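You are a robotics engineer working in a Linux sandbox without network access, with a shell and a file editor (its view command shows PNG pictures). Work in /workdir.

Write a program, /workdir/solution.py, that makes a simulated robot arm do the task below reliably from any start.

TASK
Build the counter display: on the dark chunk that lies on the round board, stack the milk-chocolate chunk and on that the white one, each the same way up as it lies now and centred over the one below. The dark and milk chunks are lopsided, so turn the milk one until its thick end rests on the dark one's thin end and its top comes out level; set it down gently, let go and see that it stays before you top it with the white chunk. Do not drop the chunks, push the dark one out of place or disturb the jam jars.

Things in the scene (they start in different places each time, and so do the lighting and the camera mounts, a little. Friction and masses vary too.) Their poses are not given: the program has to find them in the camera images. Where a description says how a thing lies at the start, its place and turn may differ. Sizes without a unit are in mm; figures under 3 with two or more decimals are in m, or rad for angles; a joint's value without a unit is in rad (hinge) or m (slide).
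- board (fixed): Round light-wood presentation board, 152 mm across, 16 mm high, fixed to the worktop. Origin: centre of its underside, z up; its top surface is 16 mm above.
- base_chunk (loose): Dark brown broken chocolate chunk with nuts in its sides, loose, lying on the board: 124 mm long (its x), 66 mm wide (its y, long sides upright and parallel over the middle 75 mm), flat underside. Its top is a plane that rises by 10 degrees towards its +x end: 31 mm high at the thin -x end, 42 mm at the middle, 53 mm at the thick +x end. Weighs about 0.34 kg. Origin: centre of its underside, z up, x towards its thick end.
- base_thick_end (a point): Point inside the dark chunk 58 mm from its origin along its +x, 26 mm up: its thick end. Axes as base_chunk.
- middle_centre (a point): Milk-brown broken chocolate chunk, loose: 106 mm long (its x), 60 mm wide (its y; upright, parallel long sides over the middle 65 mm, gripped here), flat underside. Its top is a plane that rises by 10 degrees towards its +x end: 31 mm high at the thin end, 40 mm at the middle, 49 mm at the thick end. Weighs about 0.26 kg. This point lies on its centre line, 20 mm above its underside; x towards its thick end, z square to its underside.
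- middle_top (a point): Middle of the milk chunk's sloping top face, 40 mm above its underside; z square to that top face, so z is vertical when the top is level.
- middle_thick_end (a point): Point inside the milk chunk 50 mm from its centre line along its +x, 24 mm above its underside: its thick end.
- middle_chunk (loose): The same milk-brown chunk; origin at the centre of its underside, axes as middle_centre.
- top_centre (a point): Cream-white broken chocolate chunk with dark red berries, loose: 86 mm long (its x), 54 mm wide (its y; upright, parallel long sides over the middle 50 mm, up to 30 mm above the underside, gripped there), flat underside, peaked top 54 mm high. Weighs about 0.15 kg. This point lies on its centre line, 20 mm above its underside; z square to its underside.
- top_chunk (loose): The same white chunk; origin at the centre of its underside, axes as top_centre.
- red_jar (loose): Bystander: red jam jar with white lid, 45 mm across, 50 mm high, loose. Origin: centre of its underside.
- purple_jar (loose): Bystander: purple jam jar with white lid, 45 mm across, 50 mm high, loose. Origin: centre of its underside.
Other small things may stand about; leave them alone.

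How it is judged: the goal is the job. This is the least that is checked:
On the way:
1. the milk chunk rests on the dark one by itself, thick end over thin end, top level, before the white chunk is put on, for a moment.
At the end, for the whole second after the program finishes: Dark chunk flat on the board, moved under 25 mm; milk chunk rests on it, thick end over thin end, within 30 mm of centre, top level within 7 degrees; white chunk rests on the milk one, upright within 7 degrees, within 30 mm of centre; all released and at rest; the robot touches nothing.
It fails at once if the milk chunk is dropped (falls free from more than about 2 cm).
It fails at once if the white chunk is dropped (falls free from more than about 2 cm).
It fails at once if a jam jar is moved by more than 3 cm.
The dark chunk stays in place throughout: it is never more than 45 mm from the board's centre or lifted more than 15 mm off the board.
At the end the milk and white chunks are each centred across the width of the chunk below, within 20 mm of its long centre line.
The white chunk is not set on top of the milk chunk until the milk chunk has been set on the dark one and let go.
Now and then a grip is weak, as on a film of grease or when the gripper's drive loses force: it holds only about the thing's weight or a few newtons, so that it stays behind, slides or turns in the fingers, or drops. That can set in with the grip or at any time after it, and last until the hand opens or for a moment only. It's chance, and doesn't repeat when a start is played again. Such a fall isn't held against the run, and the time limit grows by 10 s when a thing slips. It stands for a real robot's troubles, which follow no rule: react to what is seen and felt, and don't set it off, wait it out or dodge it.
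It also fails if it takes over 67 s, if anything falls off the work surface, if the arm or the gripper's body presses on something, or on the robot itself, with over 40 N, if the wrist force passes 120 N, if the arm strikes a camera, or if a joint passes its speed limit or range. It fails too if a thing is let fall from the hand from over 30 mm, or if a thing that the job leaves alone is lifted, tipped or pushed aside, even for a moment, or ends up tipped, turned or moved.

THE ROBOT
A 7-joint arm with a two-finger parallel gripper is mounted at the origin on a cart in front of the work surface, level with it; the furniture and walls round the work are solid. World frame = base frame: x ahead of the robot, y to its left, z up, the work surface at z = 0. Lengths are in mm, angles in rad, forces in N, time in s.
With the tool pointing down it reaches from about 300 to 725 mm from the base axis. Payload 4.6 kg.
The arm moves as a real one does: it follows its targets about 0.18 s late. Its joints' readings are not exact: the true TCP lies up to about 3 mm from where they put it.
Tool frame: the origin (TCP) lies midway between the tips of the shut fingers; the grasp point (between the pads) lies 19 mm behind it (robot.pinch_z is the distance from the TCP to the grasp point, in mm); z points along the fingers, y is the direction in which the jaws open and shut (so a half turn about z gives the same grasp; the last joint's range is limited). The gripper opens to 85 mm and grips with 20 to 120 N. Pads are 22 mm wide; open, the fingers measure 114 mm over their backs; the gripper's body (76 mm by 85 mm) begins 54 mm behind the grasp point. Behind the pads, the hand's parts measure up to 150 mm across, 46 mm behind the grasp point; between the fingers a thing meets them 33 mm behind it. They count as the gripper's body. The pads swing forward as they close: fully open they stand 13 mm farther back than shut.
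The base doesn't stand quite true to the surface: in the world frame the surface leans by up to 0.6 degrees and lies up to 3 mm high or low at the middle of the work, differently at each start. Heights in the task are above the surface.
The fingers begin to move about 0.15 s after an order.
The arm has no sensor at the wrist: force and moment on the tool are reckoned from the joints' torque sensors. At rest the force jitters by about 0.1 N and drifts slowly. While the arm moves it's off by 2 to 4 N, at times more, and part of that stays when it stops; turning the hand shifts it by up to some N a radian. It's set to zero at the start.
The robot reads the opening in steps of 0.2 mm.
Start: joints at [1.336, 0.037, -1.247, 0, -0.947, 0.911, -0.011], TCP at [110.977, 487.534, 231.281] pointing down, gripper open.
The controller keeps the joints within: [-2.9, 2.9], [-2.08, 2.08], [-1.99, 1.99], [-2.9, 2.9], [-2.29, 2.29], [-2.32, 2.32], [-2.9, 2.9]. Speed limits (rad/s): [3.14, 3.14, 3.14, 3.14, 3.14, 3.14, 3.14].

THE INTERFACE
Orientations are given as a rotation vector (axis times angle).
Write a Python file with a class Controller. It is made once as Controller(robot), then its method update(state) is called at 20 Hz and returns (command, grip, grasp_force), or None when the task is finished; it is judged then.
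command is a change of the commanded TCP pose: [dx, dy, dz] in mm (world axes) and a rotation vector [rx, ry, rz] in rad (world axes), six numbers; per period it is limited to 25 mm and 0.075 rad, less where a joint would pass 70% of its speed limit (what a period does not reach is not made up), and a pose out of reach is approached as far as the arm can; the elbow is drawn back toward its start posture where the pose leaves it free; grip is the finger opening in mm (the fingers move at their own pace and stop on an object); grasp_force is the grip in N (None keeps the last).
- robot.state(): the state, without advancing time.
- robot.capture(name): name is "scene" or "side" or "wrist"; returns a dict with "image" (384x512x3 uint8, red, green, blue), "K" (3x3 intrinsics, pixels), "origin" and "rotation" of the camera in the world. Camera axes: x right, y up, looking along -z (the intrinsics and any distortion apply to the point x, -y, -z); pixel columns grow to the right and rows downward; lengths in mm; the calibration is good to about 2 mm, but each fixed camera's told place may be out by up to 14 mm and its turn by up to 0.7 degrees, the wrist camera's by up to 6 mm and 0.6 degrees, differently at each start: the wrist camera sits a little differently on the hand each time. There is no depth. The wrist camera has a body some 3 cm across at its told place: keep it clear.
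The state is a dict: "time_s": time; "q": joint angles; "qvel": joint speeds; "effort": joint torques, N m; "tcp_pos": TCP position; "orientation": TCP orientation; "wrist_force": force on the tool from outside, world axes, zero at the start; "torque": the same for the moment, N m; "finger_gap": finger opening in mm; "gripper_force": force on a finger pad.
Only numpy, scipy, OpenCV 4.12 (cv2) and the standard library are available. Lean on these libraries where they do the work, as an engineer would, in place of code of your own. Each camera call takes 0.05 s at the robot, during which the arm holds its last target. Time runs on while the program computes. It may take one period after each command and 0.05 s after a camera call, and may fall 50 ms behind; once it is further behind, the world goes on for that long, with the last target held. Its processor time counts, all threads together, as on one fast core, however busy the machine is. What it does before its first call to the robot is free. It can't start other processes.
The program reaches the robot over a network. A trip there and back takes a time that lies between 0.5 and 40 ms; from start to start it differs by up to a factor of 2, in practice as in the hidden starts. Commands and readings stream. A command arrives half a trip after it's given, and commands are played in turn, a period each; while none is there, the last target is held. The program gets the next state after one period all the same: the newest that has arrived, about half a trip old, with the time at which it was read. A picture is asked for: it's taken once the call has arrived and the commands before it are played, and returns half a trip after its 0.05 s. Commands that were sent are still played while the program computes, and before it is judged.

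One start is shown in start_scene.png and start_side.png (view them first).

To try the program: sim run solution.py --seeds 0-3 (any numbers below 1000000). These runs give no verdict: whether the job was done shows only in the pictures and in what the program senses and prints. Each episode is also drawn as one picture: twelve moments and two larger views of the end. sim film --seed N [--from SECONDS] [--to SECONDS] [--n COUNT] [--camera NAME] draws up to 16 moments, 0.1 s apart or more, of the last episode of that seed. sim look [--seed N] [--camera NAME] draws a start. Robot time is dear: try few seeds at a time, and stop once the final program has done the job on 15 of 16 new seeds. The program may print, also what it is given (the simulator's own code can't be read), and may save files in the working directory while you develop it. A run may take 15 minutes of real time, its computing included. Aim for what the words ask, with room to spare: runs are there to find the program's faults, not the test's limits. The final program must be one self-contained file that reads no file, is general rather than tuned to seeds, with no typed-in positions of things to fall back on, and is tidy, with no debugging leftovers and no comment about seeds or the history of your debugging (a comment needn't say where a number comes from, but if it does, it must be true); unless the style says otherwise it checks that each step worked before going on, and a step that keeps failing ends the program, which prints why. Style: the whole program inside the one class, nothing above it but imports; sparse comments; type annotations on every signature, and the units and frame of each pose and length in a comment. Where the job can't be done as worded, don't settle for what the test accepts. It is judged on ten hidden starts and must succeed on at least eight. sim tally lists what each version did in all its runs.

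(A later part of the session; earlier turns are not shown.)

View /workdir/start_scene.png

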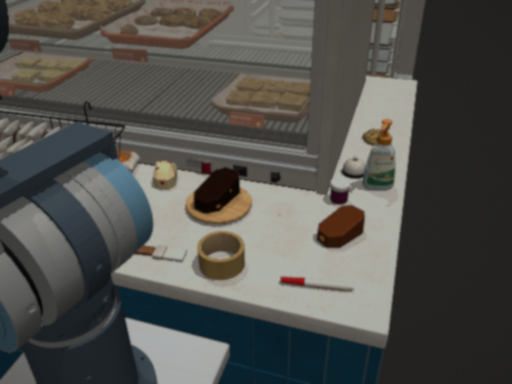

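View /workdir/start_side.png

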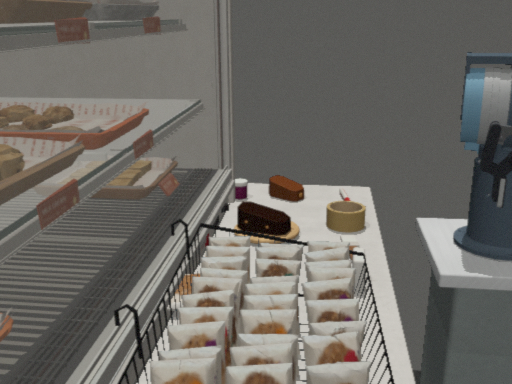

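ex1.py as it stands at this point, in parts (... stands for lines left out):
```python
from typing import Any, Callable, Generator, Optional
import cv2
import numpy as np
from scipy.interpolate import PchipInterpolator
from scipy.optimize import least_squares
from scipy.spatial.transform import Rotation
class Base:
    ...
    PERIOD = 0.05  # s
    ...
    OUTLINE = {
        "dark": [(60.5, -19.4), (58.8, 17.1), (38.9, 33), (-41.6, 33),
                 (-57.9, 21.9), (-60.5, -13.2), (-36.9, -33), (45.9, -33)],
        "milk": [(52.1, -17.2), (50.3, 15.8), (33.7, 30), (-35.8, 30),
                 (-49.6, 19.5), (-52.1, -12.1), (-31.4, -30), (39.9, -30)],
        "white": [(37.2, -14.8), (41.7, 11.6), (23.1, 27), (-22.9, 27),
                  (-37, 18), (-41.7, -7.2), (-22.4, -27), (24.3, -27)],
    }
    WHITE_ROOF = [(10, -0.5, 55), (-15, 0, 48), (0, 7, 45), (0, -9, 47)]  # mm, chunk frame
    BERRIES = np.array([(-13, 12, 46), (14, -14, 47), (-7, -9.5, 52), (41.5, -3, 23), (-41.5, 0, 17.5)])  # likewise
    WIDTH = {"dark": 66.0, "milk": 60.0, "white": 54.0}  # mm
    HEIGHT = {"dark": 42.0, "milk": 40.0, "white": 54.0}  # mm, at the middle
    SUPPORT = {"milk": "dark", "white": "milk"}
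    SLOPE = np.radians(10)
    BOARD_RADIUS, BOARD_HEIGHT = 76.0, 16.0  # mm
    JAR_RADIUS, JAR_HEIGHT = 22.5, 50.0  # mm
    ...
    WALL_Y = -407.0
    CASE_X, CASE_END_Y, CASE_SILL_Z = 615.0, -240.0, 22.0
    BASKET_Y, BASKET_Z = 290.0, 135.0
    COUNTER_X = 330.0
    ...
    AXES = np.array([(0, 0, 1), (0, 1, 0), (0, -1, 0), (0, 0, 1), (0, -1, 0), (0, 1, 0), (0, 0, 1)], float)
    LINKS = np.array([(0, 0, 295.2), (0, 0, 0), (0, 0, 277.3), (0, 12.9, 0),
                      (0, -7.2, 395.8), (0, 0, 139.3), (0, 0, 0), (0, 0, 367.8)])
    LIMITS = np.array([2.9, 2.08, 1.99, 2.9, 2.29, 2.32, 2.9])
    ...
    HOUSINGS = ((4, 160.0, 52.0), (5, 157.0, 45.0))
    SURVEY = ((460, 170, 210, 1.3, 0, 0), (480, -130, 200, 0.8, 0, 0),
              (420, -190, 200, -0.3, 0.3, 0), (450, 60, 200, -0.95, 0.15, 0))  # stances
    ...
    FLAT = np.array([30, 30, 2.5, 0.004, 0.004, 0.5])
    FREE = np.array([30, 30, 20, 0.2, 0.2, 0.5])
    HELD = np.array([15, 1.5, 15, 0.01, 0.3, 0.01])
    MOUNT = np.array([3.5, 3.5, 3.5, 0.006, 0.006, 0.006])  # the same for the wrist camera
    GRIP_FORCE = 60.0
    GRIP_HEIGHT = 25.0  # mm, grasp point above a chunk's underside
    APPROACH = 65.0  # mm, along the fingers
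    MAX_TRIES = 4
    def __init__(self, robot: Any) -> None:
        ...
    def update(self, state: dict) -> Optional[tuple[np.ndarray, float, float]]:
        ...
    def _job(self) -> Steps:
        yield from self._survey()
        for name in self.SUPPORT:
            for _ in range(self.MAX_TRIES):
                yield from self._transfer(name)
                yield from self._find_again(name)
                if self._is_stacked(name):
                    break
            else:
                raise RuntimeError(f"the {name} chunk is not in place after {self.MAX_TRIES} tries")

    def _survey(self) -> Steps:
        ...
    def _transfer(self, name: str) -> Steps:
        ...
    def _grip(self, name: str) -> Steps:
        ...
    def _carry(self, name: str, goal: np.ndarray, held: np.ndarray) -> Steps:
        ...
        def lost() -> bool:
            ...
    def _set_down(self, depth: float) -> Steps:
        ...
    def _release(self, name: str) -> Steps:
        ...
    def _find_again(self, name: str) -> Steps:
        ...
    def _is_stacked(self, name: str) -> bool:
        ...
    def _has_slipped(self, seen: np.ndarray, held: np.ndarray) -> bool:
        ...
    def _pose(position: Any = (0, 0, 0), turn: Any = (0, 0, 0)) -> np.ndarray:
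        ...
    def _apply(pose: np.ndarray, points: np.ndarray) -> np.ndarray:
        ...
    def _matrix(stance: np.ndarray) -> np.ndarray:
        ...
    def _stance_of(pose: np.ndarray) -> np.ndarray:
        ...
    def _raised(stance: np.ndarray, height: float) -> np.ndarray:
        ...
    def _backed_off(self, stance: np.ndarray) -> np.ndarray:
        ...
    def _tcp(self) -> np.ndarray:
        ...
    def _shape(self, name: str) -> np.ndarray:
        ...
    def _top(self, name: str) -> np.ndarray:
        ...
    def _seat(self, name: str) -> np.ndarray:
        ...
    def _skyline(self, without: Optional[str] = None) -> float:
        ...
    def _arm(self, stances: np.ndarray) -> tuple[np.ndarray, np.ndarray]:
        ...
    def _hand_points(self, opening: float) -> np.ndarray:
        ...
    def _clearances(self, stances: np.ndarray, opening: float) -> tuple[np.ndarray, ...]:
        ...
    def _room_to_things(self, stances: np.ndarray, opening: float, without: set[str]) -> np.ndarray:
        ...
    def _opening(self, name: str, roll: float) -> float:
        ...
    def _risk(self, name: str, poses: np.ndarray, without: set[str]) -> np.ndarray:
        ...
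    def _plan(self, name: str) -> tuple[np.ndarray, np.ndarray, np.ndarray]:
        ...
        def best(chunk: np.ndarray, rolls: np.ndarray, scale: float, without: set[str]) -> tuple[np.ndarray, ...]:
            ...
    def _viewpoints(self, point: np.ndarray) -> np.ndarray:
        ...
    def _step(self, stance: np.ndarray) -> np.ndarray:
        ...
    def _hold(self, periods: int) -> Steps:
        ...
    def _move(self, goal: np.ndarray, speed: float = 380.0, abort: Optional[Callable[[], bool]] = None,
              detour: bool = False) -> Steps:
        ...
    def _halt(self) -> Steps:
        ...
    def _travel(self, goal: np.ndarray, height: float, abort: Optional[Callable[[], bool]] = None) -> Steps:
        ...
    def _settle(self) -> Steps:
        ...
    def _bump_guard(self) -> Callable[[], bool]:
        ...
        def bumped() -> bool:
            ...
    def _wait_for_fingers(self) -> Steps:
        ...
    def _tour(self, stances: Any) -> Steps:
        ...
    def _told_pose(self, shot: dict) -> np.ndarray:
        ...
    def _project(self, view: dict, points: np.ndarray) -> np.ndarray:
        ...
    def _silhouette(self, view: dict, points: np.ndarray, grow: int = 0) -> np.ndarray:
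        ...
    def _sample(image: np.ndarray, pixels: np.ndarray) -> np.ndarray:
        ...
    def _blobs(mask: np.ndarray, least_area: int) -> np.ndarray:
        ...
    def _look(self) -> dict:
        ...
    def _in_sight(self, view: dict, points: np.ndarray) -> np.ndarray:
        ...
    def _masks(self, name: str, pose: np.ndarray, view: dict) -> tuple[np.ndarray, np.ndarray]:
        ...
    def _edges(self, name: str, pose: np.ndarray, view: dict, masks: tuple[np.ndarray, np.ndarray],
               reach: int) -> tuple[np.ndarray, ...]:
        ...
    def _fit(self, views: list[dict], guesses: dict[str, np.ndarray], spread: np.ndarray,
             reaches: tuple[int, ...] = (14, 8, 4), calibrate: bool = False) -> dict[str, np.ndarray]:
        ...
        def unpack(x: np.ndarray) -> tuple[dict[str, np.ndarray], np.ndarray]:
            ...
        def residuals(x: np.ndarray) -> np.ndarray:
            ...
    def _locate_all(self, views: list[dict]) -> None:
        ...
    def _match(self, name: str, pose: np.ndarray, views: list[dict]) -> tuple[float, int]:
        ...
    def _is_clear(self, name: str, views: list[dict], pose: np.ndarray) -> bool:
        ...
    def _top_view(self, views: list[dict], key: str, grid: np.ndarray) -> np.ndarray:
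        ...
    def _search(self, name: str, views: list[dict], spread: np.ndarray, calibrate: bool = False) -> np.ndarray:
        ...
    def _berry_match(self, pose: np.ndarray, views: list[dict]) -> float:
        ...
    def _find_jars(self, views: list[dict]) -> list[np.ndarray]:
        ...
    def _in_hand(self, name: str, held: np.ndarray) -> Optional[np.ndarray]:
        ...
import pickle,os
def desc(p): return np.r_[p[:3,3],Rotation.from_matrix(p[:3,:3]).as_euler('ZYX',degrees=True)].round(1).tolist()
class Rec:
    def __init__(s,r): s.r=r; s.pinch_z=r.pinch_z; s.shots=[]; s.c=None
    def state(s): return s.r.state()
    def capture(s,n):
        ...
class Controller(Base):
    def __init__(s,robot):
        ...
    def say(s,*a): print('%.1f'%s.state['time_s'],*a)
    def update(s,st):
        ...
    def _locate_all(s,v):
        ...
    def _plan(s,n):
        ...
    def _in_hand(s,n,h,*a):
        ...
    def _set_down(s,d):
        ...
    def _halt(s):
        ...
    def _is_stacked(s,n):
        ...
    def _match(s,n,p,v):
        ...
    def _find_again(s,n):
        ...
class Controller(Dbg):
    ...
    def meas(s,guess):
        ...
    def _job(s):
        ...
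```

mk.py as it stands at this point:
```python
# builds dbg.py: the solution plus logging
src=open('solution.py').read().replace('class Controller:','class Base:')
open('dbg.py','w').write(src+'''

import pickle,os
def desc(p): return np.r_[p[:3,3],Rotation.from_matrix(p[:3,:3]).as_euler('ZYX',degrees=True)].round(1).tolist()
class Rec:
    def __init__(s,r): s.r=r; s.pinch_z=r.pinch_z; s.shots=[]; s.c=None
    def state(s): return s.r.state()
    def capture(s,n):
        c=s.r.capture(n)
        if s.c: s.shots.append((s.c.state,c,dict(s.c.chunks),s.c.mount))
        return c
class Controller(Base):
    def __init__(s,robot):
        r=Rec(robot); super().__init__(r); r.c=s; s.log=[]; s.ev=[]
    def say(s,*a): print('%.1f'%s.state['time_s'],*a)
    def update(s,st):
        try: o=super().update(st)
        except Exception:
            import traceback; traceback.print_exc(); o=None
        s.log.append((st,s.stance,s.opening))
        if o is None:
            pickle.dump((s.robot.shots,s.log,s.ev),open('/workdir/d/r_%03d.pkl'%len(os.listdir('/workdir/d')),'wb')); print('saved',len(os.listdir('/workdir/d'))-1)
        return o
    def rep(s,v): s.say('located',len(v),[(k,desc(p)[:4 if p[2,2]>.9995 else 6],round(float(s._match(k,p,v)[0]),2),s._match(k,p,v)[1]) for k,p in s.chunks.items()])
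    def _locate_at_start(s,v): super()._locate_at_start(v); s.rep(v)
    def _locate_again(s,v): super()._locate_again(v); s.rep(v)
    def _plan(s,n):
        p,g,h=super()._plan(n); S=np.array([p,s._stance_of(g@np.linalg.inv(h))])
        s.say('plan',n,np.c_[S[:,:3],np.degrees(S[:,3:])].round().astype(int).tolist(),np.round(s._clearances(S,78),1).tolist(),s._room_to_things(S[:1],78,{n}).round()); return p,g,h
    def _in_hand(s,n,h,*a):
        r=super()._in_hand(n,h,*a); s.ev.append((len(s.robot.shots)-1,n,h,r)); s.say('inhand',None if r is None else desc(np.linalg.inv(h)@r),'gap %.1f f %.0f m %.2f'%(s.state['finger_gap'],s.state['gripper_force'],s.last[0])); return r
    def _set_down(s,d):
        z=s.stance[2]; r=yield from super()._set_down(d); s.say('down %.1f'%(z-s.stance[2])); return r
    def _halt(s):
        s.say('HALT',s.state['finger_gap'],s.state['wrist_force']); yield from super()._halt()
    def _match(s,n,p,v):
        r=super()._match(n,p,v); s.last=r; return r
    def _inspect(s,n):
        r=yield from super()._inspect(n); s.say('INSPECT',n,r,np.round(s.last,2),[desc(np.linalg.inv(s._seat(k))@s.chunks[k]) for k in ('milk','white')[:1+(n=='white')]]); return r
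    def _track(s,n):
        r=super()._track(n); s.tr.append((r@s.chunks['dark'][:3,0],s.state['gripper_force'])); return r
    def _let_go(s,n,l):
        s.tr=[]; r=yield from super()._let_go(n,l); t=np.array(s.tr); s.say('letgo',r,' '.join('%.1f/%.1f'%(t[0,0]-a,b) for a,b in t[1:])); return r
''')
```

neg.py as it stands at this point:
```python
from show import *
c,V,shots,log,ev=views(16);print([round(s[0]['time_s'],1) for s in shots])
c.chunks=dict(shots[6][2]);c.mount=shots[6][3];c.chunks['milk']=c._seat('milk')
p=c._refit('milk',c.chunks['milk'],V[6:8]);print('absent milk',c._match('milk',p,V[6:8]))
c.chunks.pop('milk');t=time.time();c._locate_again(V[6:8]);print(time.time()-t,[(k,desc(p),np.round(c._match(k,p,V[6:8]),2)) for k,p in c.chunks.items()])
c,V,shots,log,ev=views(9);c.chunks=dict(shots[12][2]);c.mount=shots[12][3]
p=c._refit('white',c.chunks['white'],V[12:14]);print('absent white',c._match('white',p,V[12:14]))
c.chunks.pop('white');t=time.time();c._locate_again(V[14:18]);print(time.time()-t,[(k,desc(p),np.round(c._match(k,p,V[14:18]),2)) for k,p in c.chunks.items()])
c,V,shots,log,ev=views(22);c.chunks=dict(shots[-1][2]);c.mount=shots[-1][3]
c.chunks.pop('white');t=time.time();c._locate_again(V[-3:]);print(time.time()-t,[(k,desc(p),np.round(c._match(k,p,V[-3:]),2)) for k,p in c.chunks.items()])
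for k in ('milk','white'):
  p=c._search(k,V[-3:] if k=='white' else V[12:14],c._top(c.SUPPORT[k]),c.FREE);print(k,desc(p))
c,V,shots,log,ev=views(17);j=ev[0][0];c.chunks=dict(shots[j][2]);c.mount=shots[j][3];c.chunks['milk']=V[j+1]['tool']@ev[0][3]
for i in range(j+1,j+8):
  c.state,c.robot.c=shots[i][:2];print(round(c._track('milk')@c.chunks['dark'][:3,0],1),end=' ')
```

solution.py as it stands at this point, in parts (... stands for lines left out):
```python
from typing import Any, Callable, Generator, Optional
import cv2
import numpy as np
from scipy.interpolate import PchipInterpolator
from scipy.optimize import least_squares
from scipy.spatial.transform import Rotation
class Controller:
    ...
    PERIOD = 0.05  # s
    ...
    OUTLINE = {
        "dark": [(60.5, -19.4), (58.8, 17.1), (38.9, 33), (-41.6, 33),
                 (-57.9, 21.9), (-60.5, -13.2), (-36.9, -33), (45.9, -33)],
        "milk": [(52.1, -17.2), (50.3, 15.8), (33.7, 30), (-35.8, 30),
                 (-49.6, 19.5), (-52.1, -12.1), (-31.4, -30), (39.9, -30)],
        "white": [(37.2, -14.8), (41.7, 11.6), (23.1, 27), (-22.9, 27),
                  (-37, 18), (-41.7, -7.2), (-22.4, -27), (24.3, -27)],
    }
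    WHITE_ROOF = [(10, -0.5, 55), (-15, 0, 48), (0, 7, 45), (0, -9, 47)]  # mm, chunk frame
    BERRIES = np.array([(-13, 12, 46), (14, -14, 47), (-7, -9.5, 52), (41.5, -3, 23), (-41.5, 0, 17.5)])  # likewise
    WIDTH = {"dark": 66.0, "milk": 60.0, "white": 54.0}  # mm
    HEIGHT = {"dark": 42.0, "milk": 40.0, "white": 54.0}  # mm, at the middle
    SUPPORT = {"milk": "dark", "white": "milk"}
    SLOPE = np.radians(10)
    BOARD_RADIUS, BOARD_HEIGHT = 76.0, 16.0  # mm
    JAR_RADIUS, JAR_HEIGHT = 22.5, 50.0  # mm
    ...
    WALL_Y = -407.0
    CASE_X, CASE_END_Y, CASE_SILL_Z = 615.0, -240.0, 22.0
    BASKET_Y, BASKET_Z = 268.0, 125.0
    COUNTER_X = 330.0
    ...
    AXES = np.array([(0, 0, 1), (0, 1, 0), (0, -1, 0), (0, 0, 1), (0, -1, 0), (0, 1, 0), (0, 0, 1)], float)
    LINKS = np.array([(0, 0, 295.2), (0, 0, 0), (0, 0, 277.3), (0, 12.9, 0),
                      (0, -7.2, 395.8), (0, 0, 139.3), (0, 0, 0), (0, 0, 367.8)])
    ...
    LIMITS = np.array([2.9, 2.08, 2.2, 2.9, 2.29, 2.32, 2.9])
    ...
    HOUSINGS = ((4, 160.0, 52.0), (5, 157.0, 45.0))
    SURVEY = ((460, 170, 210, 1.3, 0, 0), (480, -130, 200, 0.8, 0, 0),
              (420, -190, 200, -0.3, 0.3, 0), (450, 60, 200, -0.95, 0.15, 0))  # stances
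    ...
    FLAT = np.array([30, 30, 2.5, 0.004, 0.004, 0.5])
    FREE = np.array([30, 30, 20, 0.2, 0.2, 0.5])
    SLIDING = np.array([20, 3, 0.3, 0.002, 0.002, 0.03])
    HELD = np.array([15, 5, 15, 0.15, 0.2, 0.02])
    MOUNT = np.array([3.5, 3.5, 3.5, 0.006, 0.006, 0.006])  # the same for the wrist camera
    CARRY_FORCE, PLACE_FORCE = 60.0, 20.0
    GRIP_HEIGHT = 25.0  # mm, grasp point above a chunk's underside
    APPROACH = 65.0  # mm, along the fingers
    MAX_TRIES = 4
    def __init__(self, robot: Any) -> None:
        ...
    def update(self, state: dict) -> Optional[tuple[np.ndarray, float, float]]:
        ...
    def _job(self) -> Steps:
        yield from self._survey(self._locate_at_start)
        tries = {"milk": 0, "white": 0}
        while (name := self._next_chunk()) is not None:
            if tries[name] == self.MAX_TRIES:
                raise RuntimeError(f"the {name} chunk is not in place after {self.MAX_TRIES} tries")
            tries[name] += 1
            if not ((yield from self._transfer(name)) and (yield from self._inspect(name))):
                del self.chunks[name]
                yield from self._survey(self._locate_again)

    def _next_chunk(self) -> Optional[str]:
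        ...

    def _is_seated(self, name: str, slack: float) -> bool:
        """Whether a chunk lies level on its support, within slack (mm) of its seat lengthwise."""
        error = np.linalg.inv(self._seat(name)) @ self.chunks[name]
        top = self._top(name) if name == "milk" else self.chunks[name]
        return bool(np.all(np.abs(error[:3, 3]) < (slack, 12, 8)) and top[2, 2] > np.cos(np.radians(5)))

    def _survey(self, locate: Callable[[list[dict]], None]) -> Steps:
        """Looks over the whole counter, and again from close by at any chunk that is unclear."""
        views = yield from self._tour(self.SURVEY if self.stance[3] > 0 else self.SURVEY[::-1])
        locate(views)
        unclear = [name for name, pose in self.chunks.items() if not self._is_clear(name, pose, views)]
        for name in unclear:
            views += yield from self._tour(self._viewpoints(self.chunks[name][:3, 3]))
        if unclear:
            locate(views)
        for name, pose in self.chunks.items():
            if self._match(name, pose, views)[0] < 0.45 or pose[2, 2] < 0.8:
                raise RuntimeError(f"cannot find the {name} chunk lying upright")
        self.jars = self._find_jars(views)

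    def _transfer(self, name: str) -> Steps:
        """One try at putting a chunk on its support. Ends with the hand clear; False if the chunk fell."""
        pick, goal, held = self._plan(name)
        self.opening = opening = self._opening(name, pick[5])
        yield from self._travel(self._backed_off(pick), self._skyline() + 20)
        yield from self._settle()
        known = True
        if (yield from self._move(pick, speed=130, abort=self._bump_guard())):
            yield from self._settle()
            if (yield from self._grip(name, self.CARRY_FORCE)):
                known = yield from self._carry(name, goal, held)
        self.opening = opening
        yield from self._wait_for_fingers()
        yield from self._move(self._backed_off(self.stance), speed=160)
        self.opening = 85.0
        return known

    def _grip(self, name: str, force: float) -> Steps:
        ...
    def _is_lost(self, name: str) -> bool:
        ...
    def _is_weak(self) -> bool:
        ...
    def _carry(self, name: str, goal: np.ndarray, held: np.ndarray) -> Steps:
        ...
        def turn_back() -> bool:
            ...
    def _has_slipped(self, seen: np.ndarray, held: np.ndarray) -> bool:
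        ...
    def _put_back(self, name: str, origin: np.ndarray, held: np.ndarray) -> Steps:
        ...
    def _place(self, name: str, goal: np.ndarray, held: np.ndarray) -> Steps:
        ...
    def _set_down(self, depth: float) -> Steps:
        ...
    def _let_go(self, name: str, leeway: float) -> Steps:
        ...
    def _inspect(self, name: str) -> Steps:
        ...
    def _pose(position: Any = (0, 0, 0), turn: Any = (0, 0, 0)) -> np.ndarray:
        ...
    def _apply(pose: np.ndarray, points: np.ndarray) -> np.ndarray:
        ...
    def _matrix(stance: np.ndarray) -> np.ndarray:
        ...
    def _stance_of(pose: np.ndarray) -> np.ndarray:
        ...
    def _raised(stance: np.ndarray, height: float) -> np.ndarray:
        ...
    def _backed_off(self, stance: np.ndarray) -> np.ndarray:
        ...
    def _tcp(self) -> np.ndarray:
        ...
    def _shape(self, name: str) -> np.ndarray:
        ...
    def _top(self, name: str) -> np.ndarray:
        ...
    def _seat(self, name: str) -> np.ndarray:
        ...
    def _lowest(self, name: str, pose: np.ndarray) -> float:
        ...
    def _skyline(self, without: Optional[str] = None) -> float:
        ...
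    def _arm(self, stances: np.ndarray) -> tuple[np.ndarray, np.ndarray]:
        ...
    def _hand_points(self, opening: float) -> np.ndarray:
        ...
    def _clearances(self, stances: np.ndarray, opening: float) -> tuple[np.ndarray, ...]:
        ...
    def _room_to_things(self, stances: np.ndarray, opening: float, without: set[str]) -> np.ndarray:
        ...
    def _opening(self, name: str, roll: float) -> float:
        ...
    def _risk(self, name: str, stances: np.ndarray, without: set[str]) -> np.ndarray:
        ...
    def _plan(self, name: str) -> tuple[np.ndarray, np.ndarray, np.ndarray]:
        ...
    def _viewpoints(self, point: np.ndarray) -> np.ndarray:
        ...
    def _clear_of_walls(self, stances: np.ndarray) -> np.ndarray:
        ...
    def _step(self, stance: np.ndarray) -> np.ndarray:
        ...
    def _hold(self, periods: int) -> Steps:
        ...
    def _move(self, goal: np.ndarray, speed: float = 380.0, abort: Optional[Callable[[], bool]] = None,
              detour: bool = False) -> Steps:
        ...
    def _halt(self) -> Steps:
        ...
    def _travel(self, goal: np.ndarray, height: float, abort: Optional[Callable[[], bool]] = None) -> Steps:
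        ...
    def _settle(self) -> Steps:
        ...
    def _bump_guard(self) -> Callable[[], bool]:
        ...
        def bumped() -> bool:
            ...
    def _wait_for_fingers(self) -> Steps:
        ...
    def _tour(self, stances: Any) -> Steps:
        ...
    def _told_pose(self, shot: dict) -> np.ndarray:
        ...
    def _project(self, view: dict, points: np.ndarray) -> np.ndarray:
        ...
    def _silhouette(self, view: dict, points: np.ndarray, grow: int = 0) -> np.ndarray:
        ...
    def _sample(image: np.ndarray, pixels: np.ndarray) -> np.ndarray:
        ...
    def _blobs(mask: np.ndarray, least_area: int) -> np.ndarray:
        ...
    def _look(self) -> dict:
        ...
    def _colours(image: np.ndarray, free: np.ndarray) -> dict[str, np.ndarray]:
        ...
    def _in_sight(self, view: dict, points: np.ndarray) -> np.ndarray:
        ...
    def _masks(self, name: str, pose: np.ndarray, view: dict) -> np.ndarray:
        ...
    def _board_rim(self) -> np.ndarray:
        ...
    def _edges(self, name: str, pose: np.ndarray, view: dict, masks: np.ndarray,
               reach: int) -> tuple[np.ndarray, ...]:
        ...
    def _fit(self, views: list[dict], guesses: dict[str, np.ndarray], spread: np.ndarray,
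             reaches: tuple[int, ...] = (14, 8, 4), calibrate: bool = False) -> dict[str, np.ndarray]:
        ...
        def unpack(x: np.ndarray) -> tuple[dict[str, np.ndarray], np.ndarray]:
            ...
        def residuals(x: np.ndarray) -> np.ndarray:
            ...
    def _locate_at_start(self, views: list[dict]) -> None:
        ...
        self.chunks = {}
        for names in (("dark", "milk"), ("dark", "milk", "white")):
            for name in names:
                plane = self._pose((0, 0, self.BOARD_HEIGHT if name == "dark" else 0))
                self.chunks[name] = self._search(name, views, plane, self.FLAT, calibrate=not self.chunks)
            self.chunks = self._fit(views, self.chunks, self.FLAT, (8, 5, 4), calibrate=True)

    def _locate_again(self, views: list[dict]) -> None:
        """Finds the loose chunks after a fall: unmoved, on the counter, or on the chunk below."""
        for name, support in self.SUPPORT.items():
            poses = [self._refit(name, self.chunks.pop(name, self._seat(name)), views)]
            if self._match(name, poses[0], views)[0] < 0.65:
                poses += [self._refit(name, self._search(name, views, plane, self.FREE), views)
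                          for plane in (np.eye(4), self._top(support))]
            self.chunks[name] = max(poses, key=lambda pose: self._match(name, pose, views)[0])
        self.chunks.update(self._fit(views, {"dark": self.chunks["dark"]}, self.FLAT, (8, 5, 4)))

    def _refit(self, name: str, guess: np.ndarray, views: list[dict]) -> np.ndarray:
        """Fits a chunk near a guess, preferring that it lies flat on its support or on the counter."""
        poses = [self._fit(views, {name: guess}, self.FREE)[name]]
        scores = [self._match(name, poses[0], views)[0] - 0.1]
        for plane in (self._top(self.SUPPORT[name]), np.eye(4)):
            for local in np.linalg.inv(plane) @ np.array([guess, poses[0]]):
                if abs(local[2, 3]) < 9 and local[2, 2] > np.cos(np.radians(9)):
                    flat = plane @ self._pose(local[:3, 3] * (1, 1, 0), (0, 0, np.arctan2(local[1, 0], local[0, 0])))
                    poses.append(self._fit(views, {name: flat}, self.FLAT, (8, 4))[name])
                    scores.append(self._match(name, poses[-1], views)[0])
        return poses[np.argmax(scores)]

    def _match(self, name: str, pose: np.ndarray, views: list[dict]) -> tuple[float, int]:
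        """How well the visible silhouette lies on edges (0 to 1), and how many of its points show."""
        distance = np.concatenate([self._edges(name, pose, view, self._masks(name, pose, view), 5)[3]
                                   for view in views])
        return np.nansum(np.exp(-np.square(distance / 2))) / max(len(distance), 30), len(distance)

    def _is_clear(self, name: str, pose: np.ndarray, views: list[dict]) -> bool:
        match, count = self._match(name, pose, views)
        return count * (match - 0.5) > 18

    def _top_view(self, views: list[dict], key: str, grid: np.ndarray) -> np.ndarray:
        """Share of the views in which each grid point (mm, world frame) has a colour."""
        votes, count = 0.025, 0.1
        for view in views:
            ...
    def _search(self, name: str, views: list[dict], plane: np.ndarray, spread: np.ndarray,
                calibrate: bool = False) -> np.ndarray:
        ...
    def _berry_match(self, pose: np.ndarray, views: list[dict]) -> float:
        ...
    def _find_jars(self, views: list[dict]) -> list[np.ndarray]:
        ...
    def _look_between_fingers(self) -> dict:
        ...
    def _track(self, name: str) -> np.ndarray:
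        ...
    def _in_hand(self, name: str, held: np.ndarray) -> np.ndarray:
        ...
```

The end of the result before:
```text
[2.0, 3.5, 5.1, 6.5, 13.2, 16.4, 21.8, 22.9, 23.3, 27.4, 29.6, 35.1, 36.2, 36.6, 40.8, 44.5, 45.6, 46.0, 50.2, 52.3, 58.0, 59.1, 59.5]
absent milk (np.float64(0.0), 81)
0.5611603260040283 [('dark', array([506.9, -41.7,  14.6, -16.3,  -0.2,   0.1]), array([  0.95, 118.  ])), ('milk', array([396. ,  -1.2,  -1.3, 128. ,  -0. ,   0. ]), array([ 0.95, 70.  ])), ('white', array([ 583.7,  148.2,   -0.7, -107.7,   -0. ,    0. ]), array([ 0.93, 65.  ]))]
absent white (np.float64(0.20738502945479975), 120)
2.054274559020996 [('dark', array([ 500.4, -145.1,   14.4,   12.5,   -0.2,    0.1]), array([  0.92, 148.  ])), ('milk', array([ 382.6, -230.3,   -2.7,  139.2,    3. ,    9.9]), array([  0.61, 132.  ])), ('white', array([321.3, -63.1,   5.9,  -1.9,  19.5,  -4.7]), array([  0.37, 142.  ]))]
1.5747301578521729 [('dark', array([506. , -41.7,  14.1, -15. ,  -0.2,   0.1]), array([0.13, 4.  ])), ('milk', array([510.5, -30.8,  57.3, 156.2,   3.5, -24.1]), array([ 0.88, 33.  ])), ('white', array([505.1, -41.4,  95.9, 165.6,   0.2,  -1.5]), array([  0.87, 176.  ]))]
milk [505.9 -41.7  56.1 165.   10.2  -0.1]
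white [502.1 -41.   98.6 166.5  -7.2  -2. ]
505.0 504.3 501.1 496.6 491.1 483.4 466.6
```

```bash
cd /workdir; python3 - <<'E'
s=open('solution.py').read()
def rep(a,b):
    global s
    assert s.count(a)==1,a
    s=s.replace(a,b)
def cut(a,b,new):
    global s
    i=s.index(a);j=s.index(b,i);s=s[:i]+new+s[j:]
rep("yield from self._survey(self._locate_at_start)","yield from self._survey()")
rep('''                del self.chunks[name]
                yield from self._survey(self._locate_again)''','''                yield from self._survey(missing=name)''')
cut("    def _survey","    def _transfer",'''    def _survey(self, missing: Optional[str] = None) -> Steps:
        """Looks over the counter for all chunks, or a missing one, and again from close by if unclear."""
        def locate() -> None:
            if missing is None:
                self._locate_at_start(views)
            else:
                self._locate_again(missing, views)

        sought = list(self.OUTLINE) if missing is None else [missing]
        views = yield from self._tour(self.SURVEY if self.stance[3] > 0 else self.SURVEY[::-1])
        locate()
        unclear = [name for name in sought if not self._is_clear(name, views)]
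        for name in unclear:
            views += yield from self._tour(self._viewpoints(self.chunks[name][:3, 3]))
        if unclear:
            locate()
        for name in sought:
            if self._match(name, self.chunks[name], views)[0] < 0.62 or self.chunks[name][2, 2] < 0.8:
                raise RuntimeError(f"cannot find the {name} chunk lying upright")
        self.jars = self._find_jars(views)

''')
rep('''    def _is_clear(self, name: str, pose: np.ndarray, views: list[dict]) -> bool:
        match, count = self._match(name, pose, views)
        return count * (match - 0.5) > 18''','''    def _is_clear(self, name: str, views: list[dict]) -> bool:
        match, count = self._match(name, self.chunks[name], views)
        return match > 0.72 and count > 55''')
cut("    def _locate_again","    def _refit",'''    def _locate_again(self, missing: str, views: list[dict]) -> None:
        """Finds a chunk that has gone astray, and any other that it has knocked."""
        self._find(missing, views)
        for name in self.OUTLINE:
            match, count = self._match(name, self.chunks[name], views)
            if name == missing or count < 40 or match > 0.7:
                continue
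            if name == "dark":
                self.chunks.update(self._fit(views, {name: self.chunks[name]}, self.FLAT))
            else:
                self._find(name, views)

    def _find(self, name: str, views: list[dict]) -> None:
        """Seeks a loose chunk near its last pose, on its seat, on its support and on the counter."""
        poses = [self._refit(name, guess, views) for guess in (self.chunks[name], self._seat(name))]
        if max(self._match(name, pose, views)[0] for pose in poses) < 0.75:
            poses += [self._refit(name, self._search(name, views, plane, self.FREE), views)
                      for plane in (np.eye(4), self._top(self.SUPPORT[name]))]
        self.chunks[name] = max(poses, key=lambda pose: self._match(name, pose, views)[0])

''')
open('solution.py','w').write(s)
s=open('mk.py').read()
rep("def _locate_again(s,v): super()._locate_again(v)","def _locate_again(s,m,v): super()._locate_again(m,v)")
open('mk.py','w').write(s)
s=open('neg.py').read()
s=s.replace("c.chunks.pop('milk');t=time.time();c._locate_again(","t=time.time();c._locate_again('milk',").replace("c.chunks.pop('white');t=time.time();c._locate_again(","t=time.time();c._locate_again('white',")
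open('neg.py','w').write(s)
E
python3 neg.py | tail -8; awk 'length>120{print FILENAME": "FNR": "length}' solution.py; sed -n 1,330p solution.py
```

```text
absent milk (np.float64(0.0), 81)
0.5540335178375244 [('dark', array([506.8, -41.6,  14.1, -16. ,  -0.2,   0.1]), array([  0.95, 118.  ])), ('milk', array([396. ,  -1.2,  -1.3, 128. ,  -0. ,   0. ]), array([ 0.95, 69.  ])), ('white', array([ 583.8,  148.9,   -2.3, -108.3,    0.1,    0.1]), array([ 0.9, 65. ]))]
absent white (np.float64(0.20738502945479975), 120)
2.384934663772583 [('dark', array([ 499.7, -145.1,   14.5,   11.9,   -0.1,    0.1]), array([  0.89, 149.  ])), ('milk', array([ 382.6, -230.3,   -2.7,  139.2,    3. ,    9.9]), array([  0.61, 132.  ])), ('white', array([321.3, -63.1,   5.9,  -1.9,  19.5,  -4.7]), array([  0.37, 142.  ]))]
0.30856966972351074 [('dark', array([506.8, -41.6,  14.1, -16. ,  -0.2,   0.1]), array([0., 0.])), ('milk', array([513.1, -43.6,  57.7, 164.5,  10.2,  -0.1]), array([ 0.18, 23.  ])), ('white', array([505. , -41.8,  95.9, 165.5,   0.2,  -0.1]), array([  0.89, 176.  ]))]
milk [506.7 -41.6  56.1 -16.  -10.2   0.1]
white [505.8 -41.6  96.3 165.1   2.1  -1.6]
505.0 504.3 501.1 496.6 491.1 483.4 466.6 solution.py: 444: 121
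solution.py: 457: 122
solution.py: 627: 124
solution.py: 814: 124
from typing import Any, Callable, Generator, Optional

import cv2
import numpy as np
from scipy.interpolate import PchipInterpolator
from scipy.optimize import least_squares
from scipy.spatial.transform import Rotation


class Controller:
    """Stacks the milk chunk on the dark one, and the white chunk on the milk one.

    Lengths are in mm, angles in rad, forces in N. A "pose" is a 4x4 transform, in the
    world frame unless stated. A "stance" is a TCP pose [x, y, z, yaw, tilt, roll] in the
    world frame: with no tilt or roll the fingers point down and the camera lies towards
    yaw; tilt turns the hand about the jaw axis, roll about the tool's x axis.
    """

    Steps = Generator[np.ndarray, None, Any]
    PERIOD = 0.05  # s

    # Chunk outlines (x, y), mm, each in its own frame.
    OUTLINE = {
        "dark": [(60.5, -19.4), (58.8, 17.1), (38.9, 33), (-41.6, 33),
                 (-57.9, 21.9), (-60.5, -13.2), (-36.9, -33), (45.9, -33)],
        "milk": [(52.1, -17.2), (50.3, 15.8), (33.7, 30), (-35.8, 30),
                 (-49.6, 19.5), (-52.1, -12.1), (-31.4, -30), (39.9, -30)],
        "white": [(37.2, -14.8), (41.7, 11.6), (23.1, 27), (-22.9, 27),
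                  (-37, 18), (-41.7, -7.2), (-22.4, -27), (24.3, -27)],
    }
    WHITE_ROOF = [(10, -0.5, 55), (-15, 0, 48), (0, 7, 45), (0, -9, 47)]  # mm, chunk frame
    BERRIES = np.array([(-13, 12, 46), (14, -14, 47), (-7, -9.5, 52), (41.5, -3, 23), (-41.5, 0, 17.5)])  # likewise
    WIDTH = {"dark": 66.0, "milk": 60.0, "white": 54.0}  # mm
    HEIGHT = {"dark": 42.0, "milk": 40.0, "white": 54.0}  # mm, at the middle
    SUPPORT = {"milk": "dark", "white": "milk"}
    SLOPE = np.radians(10)
    BOARD_RADIUS, BOARD_HEIGHT = 76.0, 16.0  # mm
    JAR_RADIUS, JAR_HEIGHT = 22.5, 50.0  # mm

    # The fixed furniture that bounds the workspace, mm, world frame.
    WALL_Y = -407.0
    CASE_X, CASE_END_Y, CASE_SILL_Z = 615.0, -240.0, 22.0
    BASKET_Y, BASKET_Z = 268.0, 125.0
    COUNTER_X = 330.0

    # Arm: joint axes, and offsets (mm) to each joint and the TCP in the previous link's frame.
    AXES = np.array([(0, 0, 1), (0, 1, 0), (0, -1, 0), (0, 0, 1), (0, -1, 0), (0, 1, 0), (0, 0, 1)], float)
    LINKS = np.array([(0, 0, 295.2), (0, 0, 0), (0, 0, 277.3), (0, 12.9, 0),
                      (0, -7.2, 395.8), (0, 0, 139.3), (0, 0, 0), (0, 0, 367.8)])
    # Joint limits, rad; the elbow's is widened, as the arm's spare joint makes up for it.
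    LIMITS = np.array([2.9, 2.08, 2.2, 2.9, 2.29, 2.32, 2.9])
    # Wrist motor housings: joint index, reach to the arm's right (mm), radius (mm).
    HOUSINGS = ((4, 160.0, 52.0), (5, 157.0, 45.0))

    SURVEY = ((460, 170, 210, 1.3, 0, 0), (480, -130, 200, 0.8, 0, 0),
              (420, -190, 200, -0.3, 0.3, 0), (450, 60, 200, -0.95, 0.15, 0))  # stances

    # How far a fit expects a chunk to be from its guess: x, y, z (mm), turns (rad), chunk frame.
    FLAT = np.array([30, 30, 2.5, 0.004, 0.004, 0.5])
    FREE = np.array([30, 30, 20, 0.2, 0.2, 0.5])
    SLIDING = np.array([20, 3, 0.3, 0.002, 0.002, 0.03])
    HELD = np.array([15, 5, 15, 0.15, 0.2, 0.02])
    MOUNT = np.array([3.5, 3.5, 3.5, 0.006, 0.006, 0.006])  # the same for the wrist camera

    CARRY_FORCE, PLACE_FORCE = 60.0, 20.0
    GRIP_HEIGHT = 25.0  # mm, grasp point above a chunk's underside
    APPROACH = 65.0  # mm, along the fingers
    MAX_TRIES = 4

    def __init__(self, robot: Any) -> None:
        cv2.setNumThreads(1)
        self.shapes = {name: self._shape(name) for name in self.OUTLINE}
        self.robot = robot
        self.state = robot.state()
        self.rest_q = np.array(self.state["q"])
        self.stance = self._stance_of(self._tcp())
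        self.opening, self.force = 85.0, self.CARRY_FORCE
        self.camera_on_hand = np.linalg.inv(self._tcp()) @ self._told_pose(robot.capture("wrist"))
        self.mount = np.eye(4)  # true wrist camera pose in the frame of its told pose
        self.chunks: dict[str, np.ndarray] = {}  # poses
        self.jars: list[np.ndarray] = []  # (x, y), mm, world frame
        self.job = self._job()

    def update(self, state: dict) -> Optional[tuple[np.ndarray, float, float]]:
        self.state = state
        try:
            return next(self.job), self.opening, self.force
        except StopIteration:
            print("Done: the stack stands.")
        except RuntimeError as error:
            print(f"Stopped: {error}")
        return None

    # ---------------------------------------------------------------- the job

    def _job(self) -> Steps:
        yield from self._survey()
        tries = {"milk": 0, "white": 0}
        while (name := self._next_chunk()) is not None:
            if tries[name] == self.MAX_TRIES:
                raise RuntimeError(f"the {name} chunk is not in place after {self.MAX_TRIES} tries")
            tries[name] += 1
            if not ((yield from self._transfer(name)) and (yield from self._inspect(name))):
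                yield from self._survey(missing=name)

    def _next_chunk(self) -> Optional[str]:
        """The chunk to move next, or None when the stack is complete."""
        white = (np.linalg.inv(self.chunks["milk"]) @ self.chunks["white"])[:3, 3]
        topped = np.hypot(white[0], white[1]) < 50 and white[2] > 25
        if self._is_seated("milk", 22 if topped else 13):
            return None if self._is_seated("white", 15) else "white"
        if topped:
            raise RuntimeError("the milk chunk has shifted under the white one")
        return "milk"

    def _is_seated(self, name: str, slack: float) -> bool:
        """Whether a chunk lies level on its support, within slack (mm) of its seat lengthwise."""
        error = np.linalg.inv(self._seat(name)) @ self.chunks[name]
        top = self._top(name) if name == "milk" else self.chunks[name]
        return bool(np.all(np.abs(error[:3, 3]) < (slack, 12, 8)) and top[2, 2] > np.cos(np.radians(5)))

    def _survey(self, missing: Optional[str] = None) -> Steps:
        """Looks over the counter for all chunks, or a missing one, and again from close by if unclear."""
        def locate() -> None:
            if missing is None:
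                self._locate_at_start(views)
            else:
                self._locate_again(missing, views)

        sought = list(self.OUTLINE) if missing is None else [missing]
        views = yield from self._tour(self.SURVEY if self.stance[3] > 0 else self.SURVEY[::-1])
        locate()
        unclear = [name for name in sought if not self._is_clear(name, views)]
        for name in unclear:
            views += yield from self._tour(self._viewpoints(self.chunks[name][:3, 3]))
        if unclear:
            locate()
        for name in sought:
            if self._match(name, self.chunks[name], views)[0] < 0.62 or self.chunks[name][2, 2] < 0.8:
                raise RuntimeError(f"cannot find the {name} chunk lying upright")
        self.jars = self._find_jars(views)

    def _transfer(self, name: str) -> Steps:
        """One try at putting a chunk on its support. Ends with the hand clear; False if the chunk fell."""
        pick, goal, held = self._plan(name)
        self.opening = opening = self._opening(name, pick[5])
        yield from self._travel(self._backed_off(pick), self._skyline() + 20)
        yield from self._settle()
        known = True
        if (yield from self._move(pick, speed=130, abort=self._bump_guard())):
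            yield from self._settle()
            if (yield from self._grip(name, self.CARRY_FORCE)):
                known = yield from self._carry(name, goal, held)
        self.opening = opening
        yield from self._wait_for_fingers()
        yield from self._move(self._backed_off(self.stance), speed=160)
        self.opening = 85.0
        return known

    def _grip(self, name: str, force: float) -> Steps:
        self.opening, self.force = 0.0, force
        yield from self._wait_for_fingers()
        return -3 < self.state["finger_gap"] - self.WIDTH[name] < 9

    def _is_lost(self, name: str) -> bool:
        return self.state["finger_gap"] < self.WIDTH[name] - 6

    def _is_weak(self) -> bool:
        return self.state["gripper_force"] < 0.5 * self.force

    def _carry(self, name: str, goal: np.ndarray, held: np.ndarray) -> Steps:
        """Takes the gripped chunk (pose held, tool frame) to the pose goal, or puts it back if the
        grip is bad. Returns False if the chunk fell."""
        origin, bumped = self.stance, self._bump_guard()

        def turn_back() -> bool:
            near = np.linalg.norm(self.stance[:2] - origin[:2]) < 20
            return self._is_lost(name) or bumped() or (near and self._is_weak())

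        yield from self._move(self._raised(origin, 14), speed=80, abort=self._is_weak)
        yield from self._settle()
        seen = self._in_hand(name, held)
        if not (self._is_weak() or self._has_slipped(seen, held)):
            hover = self._raised(self._stance_of(goal @ np.linalg.inv(seen)), 22)
            overhang = self.stance[2] - self._lowest(name, self._matrix(self.stance) @ seen)
            if (yield from self._travel(hover, self._skyline(name) + overhang + 22, turn_back)):
                yield from self._settle()
                if not self._is_lost(name):
                    seen = self._in_hand(name, seen)
                    place = self._stance_of(goal @ np.linalg.inv(seen))
                    risk = self._risk(name, place[None], set(self.chunks))[0]
                    if np.abs(place[4:]).max() < 0.75 and np.isfinite(risk):
                        return (yield from self._place(name, goal, seen))
        print(f"The grip on the {name} chunk is not sound.")
        return (yield from self._put_back(name, origin, seen))

    def _has_slipped(self, seen: np.ndarray, held: np.ndarray) -> bool:
        change = np.linalg.inv(held) @ seen
        return bool(abs(change[2, 3]) > 7 or abs(change[0, 2]) > np.sin(np.radians(7)))

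    def _put_back(self, name: str, origin: np.ndarray, held: np.ndarray) -> Steps:
        """Sets the chunk down where the stance origin picked it; False if it has fallen."""
        if not self._is_lost(name) and np.linalg.norm(self.stance[:2] - origin[:2]) > 4:
            yield from self._travel(self._raised(origin, 45), self.stance[2] + 10, lambda: self._is_lost(name))
        yield from self._settle()
        if self._is_lost(name):
            return self.stance[2] - origin[2] < 20
        pose = self._tcp() @ self._in_hand(name, held)
        height = self._lowest(name, pose) - self._lowest(name, self.chunks[name])
        if height > 8:
            yield from self._move(self._raised(self.stance, 6 - height), speed=120, abort=self._bump_guard())
        yield from self._set_down(np.clip(height, 0, 6) + 3)
        return not self._is_lost(name)

    def _place(self, name: str, goal: np.ndarray, held: np.ndarray) -> Steps:
        """Sets the chunk down and lets go, catching it whenever it starts to slide. False if it fell."""
        for attempt in range(self.MAX_TRIES):
            # The white chunk slides only together with the milk one, so it is released where it is.
            if attempt == 0 or name == "milk":
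                place = self._stance_of(goal @ np.linalg.inv(held))
                yield from self._move(self._raised(place, 5), speed=70, abort=self._bump_guard())
                self.force = self.PLACE_FORCE
                yield from self._set_down(14)
            if self._is_lost(name):
                print(f"The {name} chunk slipped out of the hand.")
                return False
            self.chunks[name] = self._tcp() @ held
            if (yield from self._let_go(name, 4.0 + attempt)):
                return True
            print(f"The {name} chunk began to slide; catching it.")
            yield from self._grip(name, self.PLACE_FORCE)
            held = self._in_hand(name, np.linalg.inv(self._tcp()) @ self.chunks[name])
            if name == "milk":
                yield from self._move(self._raised(self.stance, 4), speed=40)
        raise RuntimeError(f"the {name} chunk slides every time it is let go")

    def _set_down(self, depth: float) -> Steps:
        """Creeps down by at most depth (mm) until the load is felt to rest on something."""
        forces = [self.state["wrist_force"][2]]
        for creep in [0.0] * 3 + [0.35] * int(depth / 0.35):
            yield self._step(self._raised(self.stance, -creep))
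            forces.append(self.state["wrist_force"][2])
            if forces[-1] - min(forces[-10:]) > 3.5:
                break
        yield self._step(self._raised(self.stance, self.state["tcp_pos"][2] - self.stance[2]))

    def _let_go(self, name: str, leeway: float) -> Steps:
        """Eases the pads off while watching the chunk; False if it slides more than leeway (mm).

        Friction barely holds on the dark chunk's slope, and the least rocking sets the milk chunk
        creeping. So the last newtons are let off very slowly, with the hand sinking to keep it seated.
        """
        start = self._track(name)
        self.opening = self.state["finger_gap"] + 0.1
        for step in range(50):
            if self.state["gripper_force"] < 1.5:
                break
            self.opening += 0.04 if self.state["gripper_force"] > 11 else max(0.015, 0.002 * (step - 15))
            yield self._step(self._raised(self.stance, -0.04))
        slides, untouched = [], 0
        for step in range(30):
            self.opening += 0.02 + 0.008 * step
            yield from self._hold(1)
            slides.append((self._track(name) - start) @ self.chunks["dark"][:3, 0])
            untouched = untouched + 1 if self.state["gripper_force"] < 0.15 else 0
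            if abs(slides[-1]) > leeway and np.ptp(slides[-2:]) > 0.6:
                return False
            if untouched >= 5 and np.ptp(slides[-4:]) < 1.0:
                break
        return True

    def _inspect(self, name: str) -> Steps:
        """Measures the chunk just let go, once it is at rest; False if it is not where expected."""
        hand = self._matrix(self.stance)
        stances = self._clear_of_walls(np.array([self.stance + np.r_[hand[:3, :3] @ (-20, side, -45), 0, 0, 0]
                                                 for side in (-45, 45)]))
        for _ in range(self.MAX_TRIES):
            views = yield from self._tour(stances)
            yield from self._hold(5)
            before, after = (self._fit([view], {name: self.chunks[name]}, self.FLAT)[name]
                             for view in (views[-1], self._look()))
            self.chunks[name] = self._refit(name, after, views)
            if self._match(name, self.chunks[name], views)[0] < 0.5:
                return False
            if np.linalg.norm((after - before)[:2, 3]) < 1.5:
                break
        else:
            raise RuntimeError(f"the {name} chunk does not come to rest")
        if name == "white" and self._is_seated("white", 45):
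            self.chunks.update(self._fit(views, {"milk": self.chunks["milk"]}, self.SLIDING))
        return True

    # ---------------------------------------------------------------- geometry

    @staticmethod
    def _pose(position: Any = (0, 0, 0), turn: Any = (0, 0, 0)) -> np.ndarray:
        """Pose from a position (mm) and a rotation vector (rad)."""
        pose = np.eye(4)
        pose[:3, :3] = cv2.Rodrigues(np.array(turn, float))[0]
        pose[:3, 3] = position
        return pose

    @staticmethod
    def _apply(pose: np.ndarray, points: np.ndarray) -> np.ndarray:
        return points @ np.swapaxes(pose[..., :3, :3], -1, -2) + pose[..., None, :3, 3]

    @staticmethod
    def _matrix(stance: np.ndarray) -> np.ndarray:
        """Pose(s) of stance(s)."""
        pose = np.tile(np.eye(4), stance.shape[:-1] + (1, 1))
        pose[..., :3, :3] = Rotation.from_euler("ZYX", stance[..., 3:] * (1, -1, 1) + (0, 0, np.pi)).as_matrix()
        pose[..., :3, 3] = stance[..., :3]
        return pose

    @staticmethod
    def _stance_of(pose: np.ndarray) -> np.ndarray:
        """Stance(s) of pose(s), with the yaw wound so that the last joint is within half a turn."""
        angles = Rotation.from_matrix(pose[..., :3, :3] * (1, -1, -1)).as_euler("ZYX") * (1, -1, 1)
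        bearing = np.arctan2(pose[..., 1, 3], pose[..., 0, 3])
        angles[..., 0] = bearing + (angles[..., 0] - bearing + np.pi) % (2 * np.pi) - np.pi
        return np.concatenate([pose[..., :3, 3], angles], axis=-1)

    @staticmethod
    def _raised(stance: np.ndarray, height: float) -> np.ndarray:
        return stance + (0, 0, height, 0, 0, 0)

    def _backed_off(self, stance: np.ndarray) -> np.ndarray:
        return stance - np.r_[self._matrix(stance)[:3, 2] * self.APPROACH, 0, 0, 0]

    def _tcp(self) -> np.ndarray:
```

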